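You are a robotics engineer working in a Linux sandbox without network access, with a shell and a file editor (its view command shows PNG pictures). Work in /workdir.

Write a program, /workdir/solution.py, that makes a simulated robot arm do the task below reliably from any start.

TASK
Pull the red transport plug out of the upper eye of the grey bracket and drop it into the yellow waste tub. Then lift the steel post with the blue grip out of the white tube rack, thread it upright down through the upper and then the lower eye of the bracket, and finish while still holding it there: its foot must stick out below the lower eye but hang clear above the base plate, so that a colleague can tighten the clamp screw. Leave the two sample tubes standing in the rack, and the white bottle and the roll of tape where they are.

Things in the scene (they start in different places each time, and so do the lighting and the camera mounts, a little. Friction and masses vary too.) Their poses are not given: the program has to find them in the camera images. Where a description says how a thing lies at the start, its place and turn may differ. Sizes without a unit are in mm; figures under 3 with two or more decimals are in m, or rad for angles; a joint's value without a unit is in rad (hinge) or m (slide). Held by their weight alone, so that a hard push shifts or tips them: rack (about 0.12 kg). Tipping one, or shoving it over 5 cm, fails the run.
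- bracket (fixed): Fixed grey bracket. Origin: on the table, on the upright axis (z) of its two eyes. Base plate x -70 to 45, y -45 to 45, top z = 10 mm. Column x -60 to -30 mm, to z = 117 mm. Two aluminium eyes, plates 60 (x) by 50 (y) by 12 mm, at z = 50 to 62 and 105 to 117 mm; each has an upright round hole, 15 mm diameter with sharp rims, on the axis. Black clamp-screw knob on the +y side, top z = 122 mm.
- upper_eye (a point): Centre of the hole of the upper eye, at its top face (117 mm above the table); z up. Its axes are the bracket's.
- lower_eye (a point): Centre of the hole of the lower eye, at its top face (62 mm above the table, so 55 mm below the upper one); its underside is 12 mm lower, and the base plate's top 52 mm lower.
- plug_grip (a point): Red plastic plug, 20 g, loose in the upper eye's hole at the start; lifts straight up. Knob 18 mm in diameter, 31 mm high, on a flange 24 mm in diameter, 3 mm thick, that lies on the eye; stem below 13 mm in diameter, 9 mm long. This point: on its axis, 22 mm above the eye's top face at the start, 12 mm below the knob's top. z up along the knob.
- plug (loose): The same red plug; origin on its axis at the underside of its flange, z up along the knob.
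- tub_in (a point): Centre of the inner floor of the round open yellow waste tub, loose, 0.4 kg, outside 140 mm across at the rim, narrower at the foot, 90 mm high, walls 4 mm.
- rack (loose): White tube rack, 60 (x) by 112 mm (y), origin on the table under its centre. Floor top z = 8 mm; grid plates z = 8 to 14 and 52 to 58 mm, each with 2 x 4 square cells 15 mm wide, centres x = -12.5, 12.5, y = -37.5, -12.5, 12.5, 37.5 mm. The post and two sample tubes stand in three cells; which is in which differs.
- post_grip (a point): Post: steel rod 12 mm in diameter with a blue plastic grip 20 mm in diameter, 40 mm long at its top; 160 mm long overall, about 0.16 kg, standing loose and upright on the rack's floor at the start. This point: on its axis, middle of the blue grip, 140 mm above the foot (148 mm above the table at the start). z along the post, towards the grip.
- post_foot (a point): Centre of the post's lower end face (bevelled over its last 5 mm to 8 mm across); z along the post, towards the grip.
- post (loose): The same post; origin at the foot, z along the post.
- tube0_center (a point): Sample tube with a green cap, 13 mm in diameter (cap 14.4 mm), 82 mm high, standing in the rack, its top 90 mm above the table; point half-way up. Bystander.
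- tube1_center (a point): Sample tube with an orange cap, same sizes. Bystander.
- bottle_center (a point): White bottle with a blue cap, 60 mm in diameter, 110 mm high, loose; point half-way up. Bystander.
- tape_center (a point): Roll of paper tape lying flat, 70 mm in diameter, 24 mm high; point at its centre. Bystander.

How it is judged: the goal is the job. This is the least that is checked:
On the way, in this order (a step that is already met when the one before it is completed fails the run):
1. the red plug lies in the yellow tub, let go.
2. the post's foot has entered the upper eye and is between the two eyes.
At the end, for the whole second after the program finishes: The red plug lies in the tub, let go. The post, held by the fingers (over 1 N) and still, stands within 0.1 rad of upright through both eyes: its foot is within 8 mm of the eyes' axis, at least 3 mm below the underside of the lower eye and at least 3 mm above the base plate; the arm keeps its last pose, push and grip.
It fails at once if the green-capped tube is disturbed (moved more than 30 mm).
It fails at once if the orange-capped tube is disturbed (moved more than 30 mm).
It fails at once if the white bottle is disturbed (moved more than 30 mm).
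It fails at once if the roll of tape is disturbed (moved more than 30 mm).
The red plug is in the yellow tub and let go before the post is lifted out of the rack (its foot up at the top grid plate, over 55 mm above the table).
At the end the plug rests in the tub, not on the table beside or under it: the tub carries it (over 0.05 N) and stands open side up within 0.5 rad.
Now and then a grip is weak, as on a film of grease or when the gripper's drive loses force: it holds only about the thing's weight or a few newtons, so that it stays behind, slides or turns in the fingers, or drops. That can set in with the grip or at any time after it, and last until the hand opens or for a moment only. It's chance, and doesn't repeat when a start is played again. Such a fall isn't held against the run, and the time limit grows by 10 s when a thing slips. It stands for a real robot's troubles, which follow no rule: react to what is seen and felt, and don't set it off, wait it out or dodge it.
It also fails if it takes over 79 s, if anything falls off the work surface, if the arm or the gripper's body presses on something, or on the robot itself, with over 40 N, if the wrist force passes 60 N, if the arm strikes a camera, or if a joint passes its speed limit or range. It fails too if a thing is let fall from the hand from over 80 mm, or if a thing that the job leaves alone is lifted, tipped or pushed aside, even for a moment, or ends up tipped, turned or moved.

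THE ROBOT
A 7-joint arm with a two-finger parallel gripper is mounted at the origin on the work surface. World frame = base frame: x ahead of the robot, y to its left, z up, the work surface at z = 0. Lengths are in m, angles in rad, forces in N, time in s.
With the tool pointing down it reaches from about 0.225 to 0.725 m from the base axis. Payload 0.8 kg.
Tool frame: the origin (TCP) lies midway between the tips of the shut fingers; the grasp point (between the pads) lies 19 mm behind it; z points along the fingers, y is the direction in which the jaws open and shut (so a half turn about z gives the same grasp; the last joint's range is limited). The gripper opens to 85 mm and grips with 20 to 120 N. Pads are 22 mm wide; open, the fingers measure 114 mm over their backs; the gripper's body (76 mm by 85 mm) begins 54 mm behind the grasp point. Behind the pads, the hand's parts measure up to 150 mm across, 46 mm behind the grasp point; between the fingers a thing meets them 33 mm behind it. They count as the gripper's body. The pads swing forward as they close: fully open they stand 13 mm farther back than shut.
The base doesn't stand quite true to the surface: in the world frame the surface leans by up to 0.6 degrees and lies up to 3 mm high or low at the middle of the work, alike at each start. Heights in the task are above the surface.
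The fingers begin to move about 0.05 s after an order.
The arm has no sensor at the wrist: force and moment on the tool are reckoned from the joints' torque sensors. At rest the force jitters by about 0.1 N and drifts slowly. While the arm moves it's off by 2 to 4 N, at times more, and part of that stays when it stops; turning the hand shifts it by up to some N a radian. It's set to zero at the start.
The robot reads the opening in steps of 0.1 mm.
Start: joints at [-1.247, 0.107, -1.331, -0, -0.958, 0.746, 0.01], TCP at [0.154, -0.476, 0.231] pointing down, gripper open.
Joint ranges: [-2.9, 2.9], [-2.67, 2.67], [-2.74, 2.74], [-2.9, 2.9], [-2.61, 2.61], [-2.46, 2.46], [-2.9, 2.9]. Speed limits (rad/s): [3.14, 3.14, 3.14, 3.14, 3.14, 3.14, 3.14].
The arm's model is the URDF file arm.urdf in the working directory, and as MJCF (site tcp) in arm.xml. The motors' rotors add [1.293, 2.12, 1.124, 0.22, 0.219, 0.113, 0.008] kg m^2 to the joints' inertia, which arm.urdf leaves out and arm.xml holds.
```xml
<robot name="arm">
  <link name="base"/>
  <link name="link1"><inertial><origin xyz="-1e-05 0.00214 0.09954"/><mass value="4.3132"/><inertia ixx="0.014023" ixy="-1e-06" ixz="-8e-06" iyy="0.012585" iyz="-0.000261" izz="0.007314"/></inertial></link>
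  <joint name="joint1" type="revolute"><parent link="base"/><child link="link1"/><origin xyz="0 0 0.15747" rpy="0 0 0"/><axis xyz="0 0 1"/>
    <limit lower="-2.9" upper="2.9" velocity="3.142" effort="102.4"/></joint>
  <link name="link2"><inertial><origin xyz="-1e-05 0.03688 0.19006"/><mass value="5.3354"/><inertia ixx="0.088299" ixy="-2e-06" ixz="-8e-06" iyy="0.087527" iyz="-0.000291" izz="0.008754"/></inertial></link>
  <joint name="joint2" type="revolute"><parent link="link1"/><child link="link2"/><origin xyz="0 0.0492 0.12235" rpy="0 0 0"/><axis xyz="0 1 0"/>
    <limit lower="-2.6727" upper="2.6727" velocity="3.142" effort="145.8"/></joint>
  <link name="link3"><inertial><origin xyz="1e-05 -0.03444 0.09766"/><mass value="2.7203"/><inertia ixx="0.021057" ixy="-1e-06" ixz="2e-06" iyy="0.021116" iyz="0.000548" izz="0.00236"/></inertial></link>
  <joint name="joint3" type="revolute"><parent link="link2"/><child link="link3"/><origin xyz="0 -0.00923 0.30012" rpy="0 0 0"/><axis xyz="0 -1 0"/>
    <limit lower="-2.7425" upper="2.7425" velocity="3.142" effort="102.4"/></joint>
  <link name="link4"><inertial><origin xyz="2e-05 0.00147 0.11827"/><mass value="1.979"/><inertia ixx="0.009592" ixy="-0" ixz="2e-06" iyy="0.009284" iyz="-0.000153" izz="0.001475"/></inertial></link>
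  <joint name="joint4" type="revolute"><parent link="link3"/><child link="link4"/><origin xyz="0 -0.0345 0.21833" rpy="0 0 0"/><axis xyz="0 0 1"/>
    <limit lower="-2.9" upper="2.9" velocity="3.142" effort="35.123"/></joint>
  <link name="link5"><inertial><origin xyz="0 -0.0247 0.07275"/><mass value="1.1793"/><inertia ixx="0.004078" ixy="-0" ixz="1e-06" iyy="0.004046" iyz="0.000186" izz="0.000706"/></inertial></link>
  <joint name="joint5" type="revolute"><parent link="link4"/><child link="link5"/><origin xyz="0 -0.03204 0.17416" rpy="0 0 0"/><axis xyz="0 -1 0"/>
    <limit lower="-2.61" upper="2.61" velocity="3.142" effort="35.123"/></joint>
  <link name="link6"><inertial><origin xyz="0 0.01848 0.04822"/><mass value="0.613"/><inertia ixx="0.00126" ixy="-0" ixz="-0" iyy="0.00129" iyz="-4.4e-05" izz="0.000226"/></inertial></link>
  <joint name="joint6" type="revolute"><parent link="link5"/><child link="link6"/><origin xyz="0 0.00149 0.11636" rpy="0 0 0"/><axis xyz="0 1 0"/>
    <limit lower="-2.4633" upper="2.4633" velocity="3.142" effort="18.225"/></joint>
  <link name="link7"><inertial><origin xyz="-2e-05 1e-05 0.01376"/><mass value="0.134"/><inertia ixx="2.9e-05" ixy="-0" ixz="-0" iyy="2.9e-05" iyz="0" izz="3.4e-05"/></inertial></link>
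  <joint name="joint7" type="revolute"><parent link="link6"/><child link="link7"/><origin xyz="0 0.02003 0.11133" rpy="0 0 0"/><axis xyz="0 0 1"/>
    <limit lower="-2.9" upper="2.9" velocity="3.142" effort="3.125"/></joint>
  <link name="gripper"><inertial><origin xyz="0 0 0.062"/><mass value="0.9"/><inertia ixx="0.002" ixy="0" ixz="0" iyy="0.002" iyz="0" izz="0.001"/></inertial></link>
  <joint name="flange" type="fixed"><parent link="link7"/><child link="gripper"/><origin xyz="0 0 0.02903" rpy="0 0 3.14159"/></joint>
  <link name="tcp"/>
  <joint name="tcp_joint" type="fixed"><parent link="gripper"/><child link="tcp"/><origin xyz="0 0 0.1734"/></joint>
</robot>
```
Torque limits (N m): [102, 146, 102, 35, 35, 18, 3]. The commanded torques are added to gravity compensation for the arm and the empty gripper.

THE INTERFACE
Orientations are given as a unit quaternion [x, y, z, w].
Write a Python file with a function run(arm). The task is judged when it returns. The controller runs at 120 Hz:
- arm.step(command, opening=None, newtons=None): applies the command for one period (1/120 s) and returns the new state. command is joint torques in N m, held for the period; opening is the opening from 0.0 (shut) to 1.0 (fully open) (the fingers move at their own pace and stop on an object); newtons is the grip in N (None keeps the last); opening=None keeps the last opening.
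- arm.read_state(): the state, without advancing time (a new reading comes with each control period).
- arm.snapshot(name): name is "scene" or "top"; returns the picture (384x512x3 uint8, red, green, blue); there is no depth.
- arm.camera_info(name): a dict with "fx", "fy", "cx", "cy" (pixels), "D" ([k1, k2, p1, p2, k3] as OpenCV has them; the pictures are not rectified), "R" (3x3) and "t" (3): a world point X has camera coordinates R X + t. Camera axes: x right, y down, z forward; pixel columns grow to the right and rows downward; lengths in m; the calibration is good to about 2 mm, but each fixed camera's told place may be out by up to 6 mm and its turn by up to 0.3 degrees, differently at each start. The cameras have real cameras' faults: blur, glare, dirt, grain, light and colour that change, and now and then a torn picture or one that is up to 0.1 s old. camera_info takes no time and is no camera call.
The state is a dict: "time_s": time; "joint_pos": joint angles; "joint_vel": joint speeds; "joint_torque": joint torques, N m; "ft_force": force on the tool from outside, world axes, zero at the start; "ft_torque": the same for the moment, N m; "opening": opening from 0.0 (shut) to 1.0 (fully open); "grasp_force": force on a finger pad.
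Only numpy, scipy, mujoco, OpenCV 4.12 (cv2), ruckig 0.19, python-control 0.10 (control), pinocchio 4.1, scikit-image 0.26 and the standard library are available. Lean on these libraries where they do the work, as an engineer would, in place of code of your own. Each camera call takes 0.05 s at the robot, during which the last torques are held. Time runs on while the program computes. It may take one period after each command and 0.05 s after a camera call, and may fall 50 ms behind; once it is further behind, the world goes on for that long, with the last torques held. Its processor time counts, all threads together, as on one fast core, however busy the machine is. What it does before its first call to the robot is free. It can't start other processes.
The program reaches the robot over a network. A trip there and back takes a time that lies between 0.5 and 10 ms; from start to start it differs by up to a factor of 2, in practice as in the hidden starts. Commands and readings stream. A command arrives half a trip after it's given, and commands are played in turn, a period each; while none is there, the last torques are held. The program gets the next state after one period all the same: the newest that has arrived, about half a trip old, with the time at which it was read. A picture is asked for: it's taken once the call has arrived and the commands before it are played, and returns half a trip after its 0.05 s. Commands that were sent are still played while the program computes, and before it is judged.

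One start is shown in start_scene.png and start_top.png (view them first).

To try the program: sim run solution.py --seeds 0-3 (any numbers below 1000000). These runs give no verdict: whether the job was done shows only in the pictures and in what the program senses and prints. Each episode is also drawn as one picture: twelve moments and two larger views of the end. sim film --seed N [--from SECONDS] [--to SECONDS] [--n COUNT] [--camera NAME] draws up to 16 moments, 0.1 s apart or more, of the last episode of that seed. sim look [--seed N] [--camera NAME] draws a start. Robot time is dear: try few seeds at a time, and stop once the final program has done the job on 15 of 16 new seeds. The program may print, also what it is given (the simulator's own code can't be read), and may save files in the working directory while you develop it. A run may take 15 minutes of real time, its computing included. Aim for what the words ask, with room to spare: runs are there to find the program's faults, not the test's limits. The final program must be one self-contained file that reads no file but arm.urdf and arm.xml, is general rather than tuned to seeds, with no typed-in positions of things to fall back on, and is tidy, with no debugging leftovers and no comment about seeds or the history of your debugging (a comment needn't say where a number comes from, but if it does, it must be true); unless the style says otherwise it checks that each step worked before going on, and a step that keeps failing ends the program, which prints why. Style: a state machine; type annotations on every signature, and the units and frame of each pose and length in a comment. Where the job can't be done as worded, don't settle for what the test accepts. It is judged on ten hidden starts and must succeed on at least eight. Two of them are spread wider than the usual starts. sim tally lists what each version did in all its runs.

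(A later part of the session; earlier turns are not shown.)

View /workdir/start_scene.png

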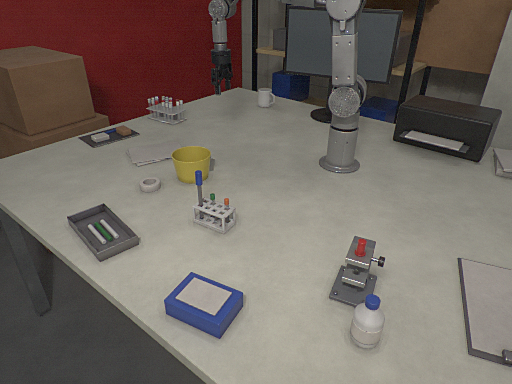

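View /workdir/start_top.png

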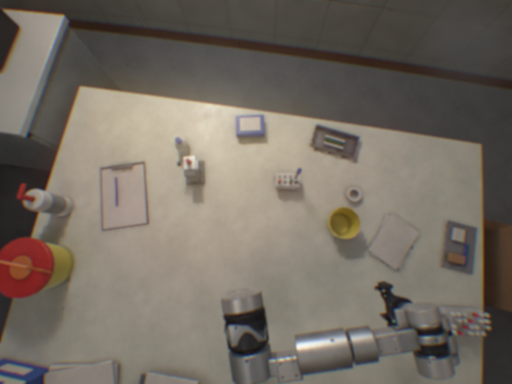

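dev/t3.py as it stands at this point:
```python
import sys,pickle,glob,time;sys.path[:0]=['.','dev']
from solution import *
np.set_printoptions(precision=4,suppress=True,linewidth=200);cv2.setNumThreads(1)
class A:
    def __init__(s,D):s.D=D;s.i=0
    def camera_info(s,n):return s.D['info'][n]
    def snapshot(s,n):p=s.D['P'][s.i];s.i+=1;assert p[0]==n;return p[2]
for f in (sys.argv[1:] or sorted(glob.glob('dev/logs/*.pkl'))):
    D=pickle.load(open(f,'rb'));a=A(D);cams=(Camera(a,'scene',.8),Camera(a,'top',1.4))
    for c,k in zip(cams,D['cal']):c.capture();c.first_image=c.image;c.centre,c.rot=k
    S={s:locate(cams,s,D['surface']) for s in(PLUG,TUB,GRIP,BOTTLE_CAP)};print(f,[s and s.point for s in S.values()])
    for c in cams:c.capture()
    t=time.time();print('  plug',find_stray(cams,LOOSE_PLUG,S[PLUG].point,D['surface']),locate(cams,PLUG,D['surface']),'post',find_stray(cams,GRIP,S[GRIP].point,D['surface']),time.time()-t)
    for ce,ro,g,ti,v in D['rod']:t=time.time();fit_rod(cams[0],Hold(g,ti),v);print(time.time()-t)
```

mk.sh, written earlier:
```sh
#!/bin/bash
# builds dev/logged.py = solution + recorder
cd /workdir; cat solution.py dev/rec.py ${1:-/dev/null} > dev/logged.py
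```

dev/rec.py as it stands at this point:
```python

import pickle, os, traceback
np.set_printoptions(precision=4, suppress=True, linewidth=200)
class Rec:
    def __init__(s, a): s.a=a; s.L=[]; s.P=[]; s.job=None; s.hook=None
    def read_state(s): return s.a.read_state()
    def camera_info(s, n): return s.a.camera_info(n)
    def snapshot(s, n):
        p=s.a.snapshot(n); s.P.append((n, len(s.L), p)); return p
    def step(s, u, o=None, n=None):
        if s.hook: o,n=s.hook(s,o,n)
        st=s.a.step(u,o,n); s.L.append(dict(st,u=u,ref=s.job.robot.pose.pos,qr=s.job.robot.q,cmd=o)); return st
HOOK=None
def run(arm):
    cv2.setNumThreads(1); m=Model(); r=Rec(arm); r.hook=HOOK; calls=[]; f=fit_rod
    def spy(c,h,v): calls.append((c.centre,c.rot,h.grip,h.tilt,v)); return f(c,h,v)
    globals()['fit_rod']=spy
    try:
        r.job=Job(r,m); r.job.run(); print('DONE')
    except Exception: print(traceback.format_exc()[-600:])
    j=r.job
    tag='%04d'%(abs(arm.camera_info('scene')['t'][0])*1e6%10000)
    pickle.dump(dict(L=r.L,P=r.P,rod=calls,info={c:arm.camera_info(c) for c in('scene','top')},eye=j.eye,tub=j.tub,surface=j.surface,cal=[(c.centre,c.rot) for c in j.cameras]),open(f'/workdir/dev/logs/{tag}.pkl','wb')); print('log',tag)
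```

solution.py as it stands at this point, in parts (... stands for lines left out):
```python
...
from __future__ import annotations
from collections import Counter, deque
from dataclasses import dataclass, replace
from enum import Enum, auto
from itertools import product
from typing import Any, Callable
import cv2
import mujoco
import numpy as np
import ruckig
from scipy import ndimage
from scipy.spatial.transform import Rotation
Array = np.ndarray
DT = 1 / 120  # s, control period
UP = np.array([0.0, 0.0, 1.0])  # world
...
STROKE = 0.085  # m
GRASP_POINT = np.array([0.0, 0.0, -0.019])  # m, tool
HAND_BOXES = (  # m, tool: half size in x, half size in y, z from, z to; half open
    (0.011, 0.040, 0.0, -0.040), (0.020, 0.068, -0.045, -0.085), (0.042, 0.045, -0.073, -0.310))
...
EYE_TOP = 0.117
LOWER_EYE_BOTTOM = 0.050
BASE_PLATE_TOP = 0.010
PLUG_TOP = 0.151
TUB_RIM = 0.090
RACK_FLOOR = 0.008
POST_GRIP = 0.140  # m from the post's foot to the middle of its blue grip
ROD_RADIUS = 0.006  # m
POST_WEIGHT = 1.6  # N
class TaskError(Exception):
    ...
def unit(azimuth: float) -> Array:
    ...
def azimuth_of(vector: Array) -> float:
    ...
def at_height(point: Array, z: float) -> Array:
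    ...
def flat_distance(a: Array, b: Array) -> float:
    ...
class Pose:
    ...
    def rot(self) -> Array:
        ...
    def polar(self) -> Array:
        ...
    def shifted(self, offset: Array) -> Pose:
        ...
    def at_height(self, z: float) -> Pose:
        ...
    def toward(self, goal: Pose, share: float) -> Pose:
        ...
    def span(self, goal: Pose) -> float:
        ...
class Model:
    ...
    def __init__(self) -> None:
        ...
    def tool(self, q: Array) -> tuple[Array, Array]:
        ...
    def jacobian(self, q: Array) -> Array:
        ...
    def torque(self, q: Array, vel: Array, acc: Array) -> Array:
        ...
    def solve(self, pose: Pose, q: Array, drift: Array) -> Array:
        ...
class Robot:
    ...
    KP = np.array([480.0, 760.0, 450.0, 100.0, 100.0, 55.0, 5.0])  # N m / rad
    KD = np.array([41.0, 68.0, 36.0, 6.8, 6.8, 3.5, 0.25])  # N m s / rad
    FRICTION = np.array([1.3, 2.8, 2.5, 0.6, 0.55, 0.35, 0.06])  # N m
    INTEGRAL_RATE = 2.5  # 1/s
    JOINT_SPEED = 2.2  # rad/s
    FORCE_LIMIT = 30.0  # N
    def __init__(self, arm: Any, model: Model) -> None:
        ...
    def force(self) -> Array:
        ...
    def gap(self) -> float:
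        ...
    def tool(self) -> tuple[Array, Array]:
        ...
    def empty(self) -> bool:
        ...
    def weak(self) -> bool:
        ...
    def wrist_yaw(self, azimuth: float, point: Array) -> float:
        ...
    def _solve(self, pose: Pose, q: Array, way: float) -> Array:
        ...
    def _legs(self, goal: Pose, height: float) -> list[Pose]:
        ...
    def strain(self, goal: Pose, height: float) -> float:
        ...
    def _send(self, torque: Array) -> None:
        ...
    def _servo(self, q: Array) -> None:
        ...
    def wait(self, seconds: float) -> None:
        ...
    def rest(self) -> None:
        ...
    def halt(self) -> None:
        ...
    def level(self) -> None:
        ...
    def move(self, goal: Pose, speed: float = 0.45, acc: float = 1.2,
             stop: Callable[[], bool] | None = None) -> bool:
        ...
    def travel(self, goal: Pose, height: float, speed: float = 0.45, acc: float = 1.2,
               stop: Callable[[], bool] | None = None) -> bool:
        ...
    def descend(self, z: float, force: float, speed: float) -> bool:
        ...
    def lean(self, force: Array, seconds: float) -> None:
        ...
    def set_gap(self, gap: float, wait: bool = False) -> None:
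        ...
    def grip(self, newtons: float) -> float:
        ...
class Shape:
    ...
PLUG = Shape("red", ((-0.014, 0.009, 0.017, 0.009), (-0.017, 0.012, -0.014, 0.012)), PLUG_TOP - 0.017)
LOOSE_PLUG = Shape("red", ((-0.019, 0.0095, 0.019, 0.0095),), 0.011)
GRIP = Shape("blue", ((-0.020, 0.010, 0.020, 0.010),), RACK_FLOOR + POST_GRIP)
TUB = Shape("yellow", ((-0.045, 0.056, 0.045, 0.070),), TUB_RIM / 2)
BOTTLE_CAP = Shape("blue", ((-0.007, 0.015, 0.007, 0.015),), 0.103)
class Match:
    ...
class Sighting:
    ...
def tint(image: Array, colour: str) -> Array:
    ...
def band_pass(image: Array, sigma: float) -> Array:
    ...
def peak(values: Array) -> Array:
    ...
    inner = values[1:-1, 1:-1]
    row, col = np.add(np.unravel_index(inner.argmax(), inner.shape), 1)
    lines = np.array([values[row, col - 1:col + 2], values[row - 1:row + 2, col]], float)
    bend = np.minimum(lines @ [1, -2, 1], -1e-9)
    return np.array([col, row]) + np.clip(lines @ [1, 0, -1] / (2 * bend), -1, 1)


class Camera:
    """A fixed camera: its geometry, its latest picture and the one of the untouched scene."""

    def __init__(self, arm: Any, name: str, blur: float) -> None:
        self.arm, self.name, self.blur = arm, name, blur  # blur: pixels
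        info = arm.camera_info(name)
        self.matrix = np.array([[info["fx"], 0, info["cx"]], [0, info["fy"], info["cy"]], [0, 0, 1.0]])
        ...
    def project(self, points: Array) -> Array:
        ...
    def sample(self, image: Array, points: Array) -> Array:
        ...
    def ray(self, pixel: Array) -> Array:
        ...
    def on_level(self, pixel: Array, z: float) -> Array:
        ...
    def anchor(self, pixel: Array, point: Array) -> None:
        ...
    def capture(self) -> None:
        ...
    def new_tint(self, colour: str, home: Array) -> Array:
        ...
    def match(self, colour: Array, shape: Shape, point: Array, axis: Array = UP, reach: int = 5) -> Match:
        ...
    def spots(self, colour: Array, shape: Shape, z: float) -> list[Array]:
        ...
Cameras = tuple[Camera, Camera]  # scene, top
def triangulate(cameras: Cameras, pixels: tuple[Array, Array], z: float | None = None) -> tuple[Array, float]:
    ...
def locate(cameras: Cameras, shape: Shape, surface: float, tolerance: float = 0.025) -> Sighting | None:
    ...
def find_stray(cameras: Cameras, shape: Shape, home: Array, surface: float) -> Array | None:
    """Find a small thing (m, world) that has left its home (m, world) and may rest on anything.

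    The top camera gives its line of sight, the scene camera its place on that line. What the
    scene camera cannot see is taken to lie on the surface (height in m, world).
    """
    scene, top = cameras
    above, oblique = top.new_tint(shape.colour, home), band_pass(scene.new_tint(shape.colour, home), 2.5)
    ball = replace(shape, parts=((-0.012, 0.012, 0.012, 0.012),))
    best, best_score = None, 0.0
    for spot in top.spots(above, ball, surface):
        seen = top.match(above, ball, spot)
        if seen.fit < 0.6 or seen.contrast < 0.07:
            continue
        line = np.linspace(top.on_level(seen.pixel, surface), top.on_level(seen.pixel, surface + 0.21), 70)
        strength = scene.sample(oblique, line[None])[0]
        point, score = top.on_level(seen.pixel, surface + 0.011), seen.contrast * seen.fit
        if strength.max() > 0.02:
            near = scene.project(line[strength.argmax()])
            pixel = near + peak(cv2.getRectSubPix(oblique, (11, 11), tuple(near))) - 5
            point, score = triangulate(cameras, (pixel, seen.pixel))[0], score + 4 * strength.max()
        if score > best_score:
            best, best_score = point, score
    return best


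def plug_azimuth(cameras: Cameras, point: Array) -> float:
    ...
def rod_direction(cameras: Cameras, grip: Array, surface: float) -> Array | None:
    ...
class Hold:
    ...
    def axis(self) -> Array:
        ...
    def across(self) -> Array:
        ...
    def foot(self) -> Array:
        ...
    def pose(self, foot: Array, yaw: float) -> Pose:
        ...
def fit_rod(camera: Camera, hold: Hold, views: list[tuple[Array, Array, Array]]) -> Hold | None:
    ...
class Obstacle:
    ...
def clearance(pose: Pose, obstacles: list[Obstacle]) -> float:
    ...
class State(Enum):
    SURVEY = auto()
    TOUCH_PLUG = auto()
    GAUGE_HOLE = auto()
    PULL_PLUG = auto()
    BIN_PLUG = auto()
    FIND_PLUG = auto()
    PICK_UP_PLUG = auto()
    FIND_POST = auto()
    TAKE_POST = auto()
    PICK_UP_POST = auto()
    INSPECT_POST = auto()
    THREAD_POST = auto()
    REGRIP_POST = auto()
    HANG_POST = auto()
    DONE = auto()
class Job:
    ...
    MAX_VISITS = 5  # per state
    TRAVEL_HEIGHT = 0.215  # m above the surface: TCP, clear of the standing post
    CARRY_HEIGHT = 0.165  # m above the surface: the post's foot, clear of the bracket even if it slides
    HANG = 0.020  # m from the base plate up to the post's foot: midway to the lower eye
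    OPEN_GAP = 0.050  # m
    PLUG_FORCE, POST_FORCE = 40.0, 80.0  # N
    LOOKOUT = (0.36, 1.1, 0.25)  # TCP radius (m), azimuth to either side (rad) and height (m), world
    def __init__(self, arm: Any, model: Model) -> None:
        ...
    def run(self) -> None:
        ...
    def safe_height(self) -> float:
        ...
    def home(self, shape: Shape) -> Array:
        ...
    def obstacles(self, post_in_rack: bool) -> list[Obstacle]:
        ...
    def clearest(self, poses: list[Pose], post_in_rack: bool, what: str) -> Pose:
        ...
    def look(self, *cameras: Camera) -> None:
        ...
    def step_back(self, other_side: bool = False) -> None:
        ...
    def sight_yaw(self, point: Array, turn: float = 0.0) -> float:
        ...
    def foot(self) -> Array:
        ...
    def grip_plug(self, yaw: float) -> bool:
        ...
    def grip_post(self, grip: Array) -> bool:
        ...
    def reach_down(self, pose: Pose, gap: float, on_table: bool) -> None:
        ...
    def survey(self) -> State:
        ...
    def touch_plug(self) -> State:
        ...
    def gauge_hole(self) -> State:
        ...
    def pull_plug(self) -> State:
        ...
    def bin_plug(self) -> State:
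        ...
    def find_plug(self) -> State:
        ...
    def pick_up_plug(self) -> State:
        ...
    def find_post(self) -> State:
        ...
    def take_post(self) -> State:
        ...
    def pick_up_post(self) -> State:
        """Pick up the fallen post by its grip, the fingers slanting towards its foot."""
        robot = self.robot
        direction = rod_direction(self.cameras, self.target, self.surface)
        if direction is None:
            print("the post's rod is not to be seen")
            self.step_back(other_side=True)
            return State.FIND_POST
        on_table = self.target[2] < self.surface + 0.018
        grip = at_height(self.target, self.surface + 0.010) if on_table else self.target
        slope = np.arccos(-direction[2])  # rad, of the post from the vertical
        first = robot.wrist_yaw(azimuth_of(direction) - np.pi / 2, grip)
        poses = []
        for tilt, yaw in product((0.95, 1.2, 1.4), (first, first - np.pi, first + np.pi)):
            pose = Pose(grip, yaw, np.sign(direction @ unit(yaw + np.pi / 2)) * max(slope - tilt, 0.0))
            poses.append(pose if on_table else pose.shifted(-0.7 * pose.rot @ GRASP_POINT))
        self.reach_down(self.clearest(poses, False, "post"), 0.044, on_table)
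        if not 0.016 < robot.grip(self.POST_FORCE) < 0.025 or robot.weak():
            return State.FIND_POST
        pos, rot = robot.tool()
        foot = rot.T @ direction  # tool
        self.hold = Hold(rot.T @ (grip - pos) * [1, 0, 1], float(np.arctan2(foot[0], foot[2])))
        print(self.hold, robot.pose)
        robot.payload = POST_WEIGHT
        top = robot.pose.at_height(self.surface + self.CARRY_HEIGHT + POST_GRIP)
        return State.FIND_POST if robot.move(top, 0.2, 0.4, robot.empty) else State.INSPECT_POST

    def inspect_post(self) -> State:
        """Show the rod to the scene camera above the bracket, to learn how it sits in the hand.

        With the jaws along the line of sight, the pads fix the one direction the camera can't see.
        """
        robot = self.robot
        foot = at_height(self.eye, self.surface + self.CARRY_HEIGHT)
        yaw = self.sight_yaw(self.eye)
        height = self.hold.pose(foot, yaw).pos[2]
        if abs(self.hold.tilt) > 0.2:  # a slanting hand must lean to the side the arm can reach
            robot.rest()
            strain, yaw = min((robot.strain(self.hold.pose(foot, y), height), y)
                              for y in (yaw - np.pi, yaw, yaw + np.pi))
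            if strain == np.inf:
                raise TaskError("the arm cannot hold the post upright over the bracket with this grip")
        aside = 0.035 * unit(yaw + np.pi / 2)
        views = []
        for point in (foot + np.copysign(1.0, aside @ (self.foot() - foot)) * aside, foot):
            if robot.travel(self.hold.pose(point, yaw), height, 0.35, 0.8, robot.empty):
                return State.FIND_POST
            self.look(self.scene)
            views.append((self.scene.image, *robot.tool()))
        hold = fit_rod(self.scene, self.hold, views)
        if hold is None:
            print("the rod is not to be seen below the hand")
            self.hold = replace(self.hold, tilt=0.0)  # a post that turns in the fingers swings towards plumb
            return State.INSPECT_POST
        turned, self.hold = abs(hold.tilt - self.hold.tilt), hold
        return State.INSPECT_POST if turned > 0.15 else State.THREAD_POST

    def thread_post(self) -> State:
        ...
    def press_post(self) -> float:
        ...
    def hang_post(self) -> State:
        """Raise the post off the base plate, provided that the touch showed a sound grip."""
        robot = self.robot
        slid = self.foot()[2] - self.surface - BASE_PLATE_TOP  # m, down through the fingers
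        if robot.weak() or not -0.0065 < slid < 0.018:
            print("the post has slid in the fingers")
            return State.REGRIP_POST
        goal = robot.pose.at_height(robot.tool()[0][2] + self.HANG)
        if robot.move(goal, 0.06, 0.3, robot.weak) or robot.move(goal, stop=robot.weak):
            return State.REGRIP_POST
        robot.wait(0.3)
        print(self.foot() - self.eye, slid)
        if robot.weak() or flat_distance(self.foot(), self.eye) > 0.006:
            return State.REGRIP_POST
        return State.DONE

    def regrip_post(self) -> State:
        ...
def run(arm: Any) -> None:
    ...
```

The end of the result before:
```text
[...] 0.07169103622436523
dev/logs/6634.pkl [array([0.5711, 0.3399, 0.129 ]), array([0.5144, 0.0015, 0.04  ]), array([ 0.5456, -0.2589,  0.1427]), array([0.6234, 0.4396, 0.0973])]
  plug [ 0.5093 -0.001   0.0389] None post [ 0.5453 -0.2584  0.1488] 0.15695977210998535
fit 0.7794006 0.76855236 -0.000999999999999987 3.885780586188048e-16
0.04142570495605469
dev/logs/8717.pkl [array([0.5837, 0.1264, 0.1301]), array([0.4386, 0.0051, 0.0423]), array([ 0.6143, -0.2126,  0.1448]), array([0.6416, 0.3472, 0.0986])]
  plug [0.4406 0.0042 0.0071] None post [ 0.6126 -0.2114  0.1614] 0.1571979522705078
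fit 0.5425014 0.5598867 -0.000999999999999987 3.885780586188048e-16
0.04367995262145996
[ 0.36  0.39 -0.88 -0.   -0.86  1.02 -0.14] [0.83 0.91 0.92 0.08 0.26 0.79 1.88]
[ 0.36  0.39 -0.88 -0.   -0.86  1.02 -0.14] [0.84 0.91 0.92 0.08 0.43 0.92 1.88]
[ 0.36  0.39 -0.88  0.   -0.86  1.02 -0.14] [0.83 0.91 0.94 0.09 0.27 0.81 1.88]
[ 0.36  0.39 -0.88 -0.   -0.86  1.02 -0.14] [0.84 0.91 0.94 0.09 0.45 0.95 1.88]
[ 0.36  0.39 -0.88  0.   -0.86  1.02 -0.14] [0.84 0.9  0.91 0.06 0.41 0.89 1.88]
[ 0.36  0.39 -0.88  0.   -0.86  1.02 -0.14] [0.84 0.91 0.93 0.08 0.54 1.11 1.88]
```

```bash
cd /workdir; python - <<'E'
s=open('solution.py').read()
def rep(a,b):
    global s
    assert s.count(a)==1,a
    s=s.replace(a,b)
rep('''    above, oblique = top.new_tint(shape.colour, home), band_pass(scene.new_tint(shape.colour, home), 2.5)
''','''    above, oblique = (camera.new_tint(shape.colour, home) for camera in (top, scene))
    blobs = band_pass(oblique, 2.5)
''')
rep("scene.sample(oblique, line[None])","scene.sample(blobs, line[None])")
rep('''            pixel = near + peak(cv2.getRectSubPix(oblique, (11, 11), tuple(near))) - 5
''','''            pixel = blob_centre(oblique, near)
''')
rep('''class Camera:''','''def blob_centre(image: Array, near: Array) -> Array:
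    """Pixel at the middle of the bright patch at or next to the pixel `near`."""
    window = cv2.GaussianBlur(cv2.getRectSubPix(image, (41, 41), tuple(near)), (0, 0), 1.0)
    seed = tuple(np.add(np.unravel_index(window[17:24, 17:24].argmax(), (7, 7)), 17))
    labels, _ = ndimage.label(window >= 0.4 * window[seed])
    return near + np.array(ndimage.center_of_mass(labels == labels[seed]))[::-1] - 20


class Camera:''')
rep('''        goal = robot.pose.at_height(robot.tool()[0][2] + self.HANG)
        if robot.move(goal, 0.06, 0.3, robot.weak) or robot.move(goal, stop=robot.weak):
''','''        if robot.move(replace(robot.pose, pos=robot.tool()[0] + self.HANG * UP), 0.06, 0.3, robot.weak):
''')
rep('''            self.hold = replace(self.hold, tilt=0.0)  # a post that turns in the fingers swings towards plumb
''','')
rep("poses.append(pose if on_table else pose.shifted(-0.7 * pose.rot @ GRASP_POINT))","poses.append(pose.shifted(0.008 * direction if on_table else -0.7 * pose.rot @ GRASP_POINT))")
open('solution.py','w').write(s)
E
python dev/t3.py | grep plug
sed -i 's/eye=j.eye,tub=j.tub,/eye=j.eye,/' dev/rec.py
cat > dev/drop.py <<'E'

_S={}
def _hook(r,o,n):
    j=r.job; t=j.robot.state['time_s']
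    for st,delay in ((State.BIN_PLUG,PLUG_DELAY),(State.INSPECT_POST,POST_DELAY)):
        if j.visits[st] and st not in _S: _S[st]=t
        if delay and st in _S and 0<t-_S[st]-delay<0.25: return 0.3,n
    return o,n
HOOK=_hook; PLUG_DELAY=0.55; POST_DELAY=0.9
E
dev/mk.sh dev/drop.py; time sim run dev/logged.py --seeds 0,9
```

```text
  plug [ 0.5281 -0.1381  0.1287] Sighting(point=array([ 0.529 , -0.1382,  0.1316]), pixels=(array([214.2725, 177.9863]), array([291.1695, 187.483 ]))) post [0.4849 0.2291 0.143 ] 0.19588208198547363
  plug [0.597  0.2339 0.035 ] None post [ 0.4817 -0.3724  0.1463] 0.14603877067565918
  plug [0.5699 0.1698 0.0366] None post [0.4207 0.1126 0.1541] 0.16611242294311523
  plug [ 0.5093 -0.0011  0.0388] None post [ 0.5461 -0.259   0.1425] 0.15232372283935547
  plug [0.4406 0.0042 0.0071] None post [ 0.6124 -0.2112  0.1618] 0.15344691276550293
seed 0: ran (35.57 s, 0.3 s of it while the program computed)
  peaks (forces smoothed over 0.04 s; joint_speed as a share of its limit): {'wrist_N': 7.34, 'joint_speed': 0.6}
  printed:
      0.0 s  SURVEY
    [array([0.5728, 0.3399, 0.1347]), array([0.5161, 0.003 , 0.0459]), array([ 0.5473, -0.2563,  0.1483]), array([0.6248, 0.4392, 0.103 ])]
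      0.3 s  TOUCH_PLUG
    surface -0.004960811964317774
      6.5 s  GAUGE_HOLE
    walls [ 0.0002 -0.0023]
     10.5 s  GAUGE_HOLE
    walls [ 0.0011 -0.0013]
     14.9 s  PULL_PLUG
     16.0 s  BIN_PLUG
     17.2 s  FIND_PLUG
    plug None [0.5144 0.0016 0.0401]
    the plug is not to be seen
     22.1 s  FIND_PLUG
    plug None [0.5144 0.0016 0.0401]
    the plug is not to be seen
     25.1 s  FIND_PLUG
    plug None [0.5144 0.0016 0.0401]
    the plug is not to be seen
     28.1 s  FIND_PLUG
    plug None [0.5144 0.0016 0.0401]
    the plug is not to be seen
     31.1 s  FIND_PLUG
    plug None [0.5144 0.0016 0.0401]
    the plug is not to be seen
    Traceback (most recent call last):
      File "/workdir/dev/logged.py", line 1119, in run
        r.job=Job(r,m); r.job.run(); print('DONE')
                        ~~~~~~~~~^^
      File "/workdir/dev/logged.py", line 712, in run
        raise TaskError(f"{state.name} was tried {self.MAX_VISITS} times without getting further")
    program.TaskError: FIND_PLUG was tried 5 times without getting further
    
    log 6634
seed 9: ran (82.18 s, 0.34 s of it while the program computed)
  peaks (forces smoothed over 0.04 s; joint_speed as a share of its limit): {'wrist_N': 9.91, 'joint_speed': 0.6}
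  printed:
      0.0 s  SURVEY
    [array([0.4768, 0.362 , 0.1345]), array([ 0.6508, -0.1072,  0.0453]), array([ 0.4292, -0.279 ,  0.148 ]), array([0.6997, 0.3839, 0.103 ])]
      0.3 s  TOUCH_PLUG
    surface -0.004656977450807065
      6.5 s  GAUGE_HOLE
    walls []
    the grip gave way, or the plug's play in the hole is not as it should be
      9.4 s  GAUGE_HOLE
    walls [-0.0046 -0.0069]
     12.7 s  GAUGE_HOLE
    walls [0.004 0.002]
     17.3 s  PULL_PLUG
     18.4 s  BIN_PLUG
     19.6 s  FIND_PLUG
    plug [0.6439 0.1151 0.0047] [ 0.6471 -0.1136  0.0401]
     22.0 s  PICK_UP_PLUG
     31.4 s  BIN_PLUG
     35.2 s  FIND_PLUG
    plug [ 0.647  -0.1164  0.0063] [ 0.6471 -0.1136  0.0401]
     37.4 s  FIND_POST
    post [ 0.4242 -0.2857  0.143 ] True
     38.0 s  TAKE_POST
     44.0 s  INSPECT_POST
     45.6 s  FIND_POST
    post [0.5871 0.0862 0.0024] False
     47.8 s  PICK_UP_POST
    rod 1.8794701099395752 [-0.3088 -0.9505 -0.0349]
    Hold(grip=array([ 0.0052, -0.    , -0.0064]), tilt=-0.9506020580024167) Pose(pos=array([0.5847, 0.0786, 0.0041]), yaw=np.float64(-0.3141592653589793), pitch=np.float64(-0.58588974175501))
     56.3 s  FIND_POST
    post [0.5863 0.0923 0.0032] False
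     60.3 s  PICK_UP_POST
    rod 1.8947210311889648 [-0.2741 -0.956  -0.1045]
    Hold(grip=array([ 0.0051,  0.    , -0.0074]), tilt=-0.9500510993602411) Pose(pos=array([0.5841, 0.0846, 0.0034]), yaw=np.float64(-0.27925268031909223), pitch=np.float64(-0.5160765716752369))
     70.4 s  INSPECT_POST
    fit 0.80440766 0.788694 -0.0024999999999999883 0.07500000000000046
     74.5 s  THREAD_POST
    depth 0.00812051706243469 [ 0.0001  0.0023 -0.1089]
     79.4 s  HANG_POST
    [ 0.0009  0.0004 -0.0902] -0.0018794829375653101
    DONE
    log 7042
seed 0 drawn, picture: /workdir/pics/film_33_0.png
seed 9 drawn, picture: /workdir/pics/film_33_9.png
2 run

real	4m22.903s
user	0m0.075s
sys	0m0.013s
```

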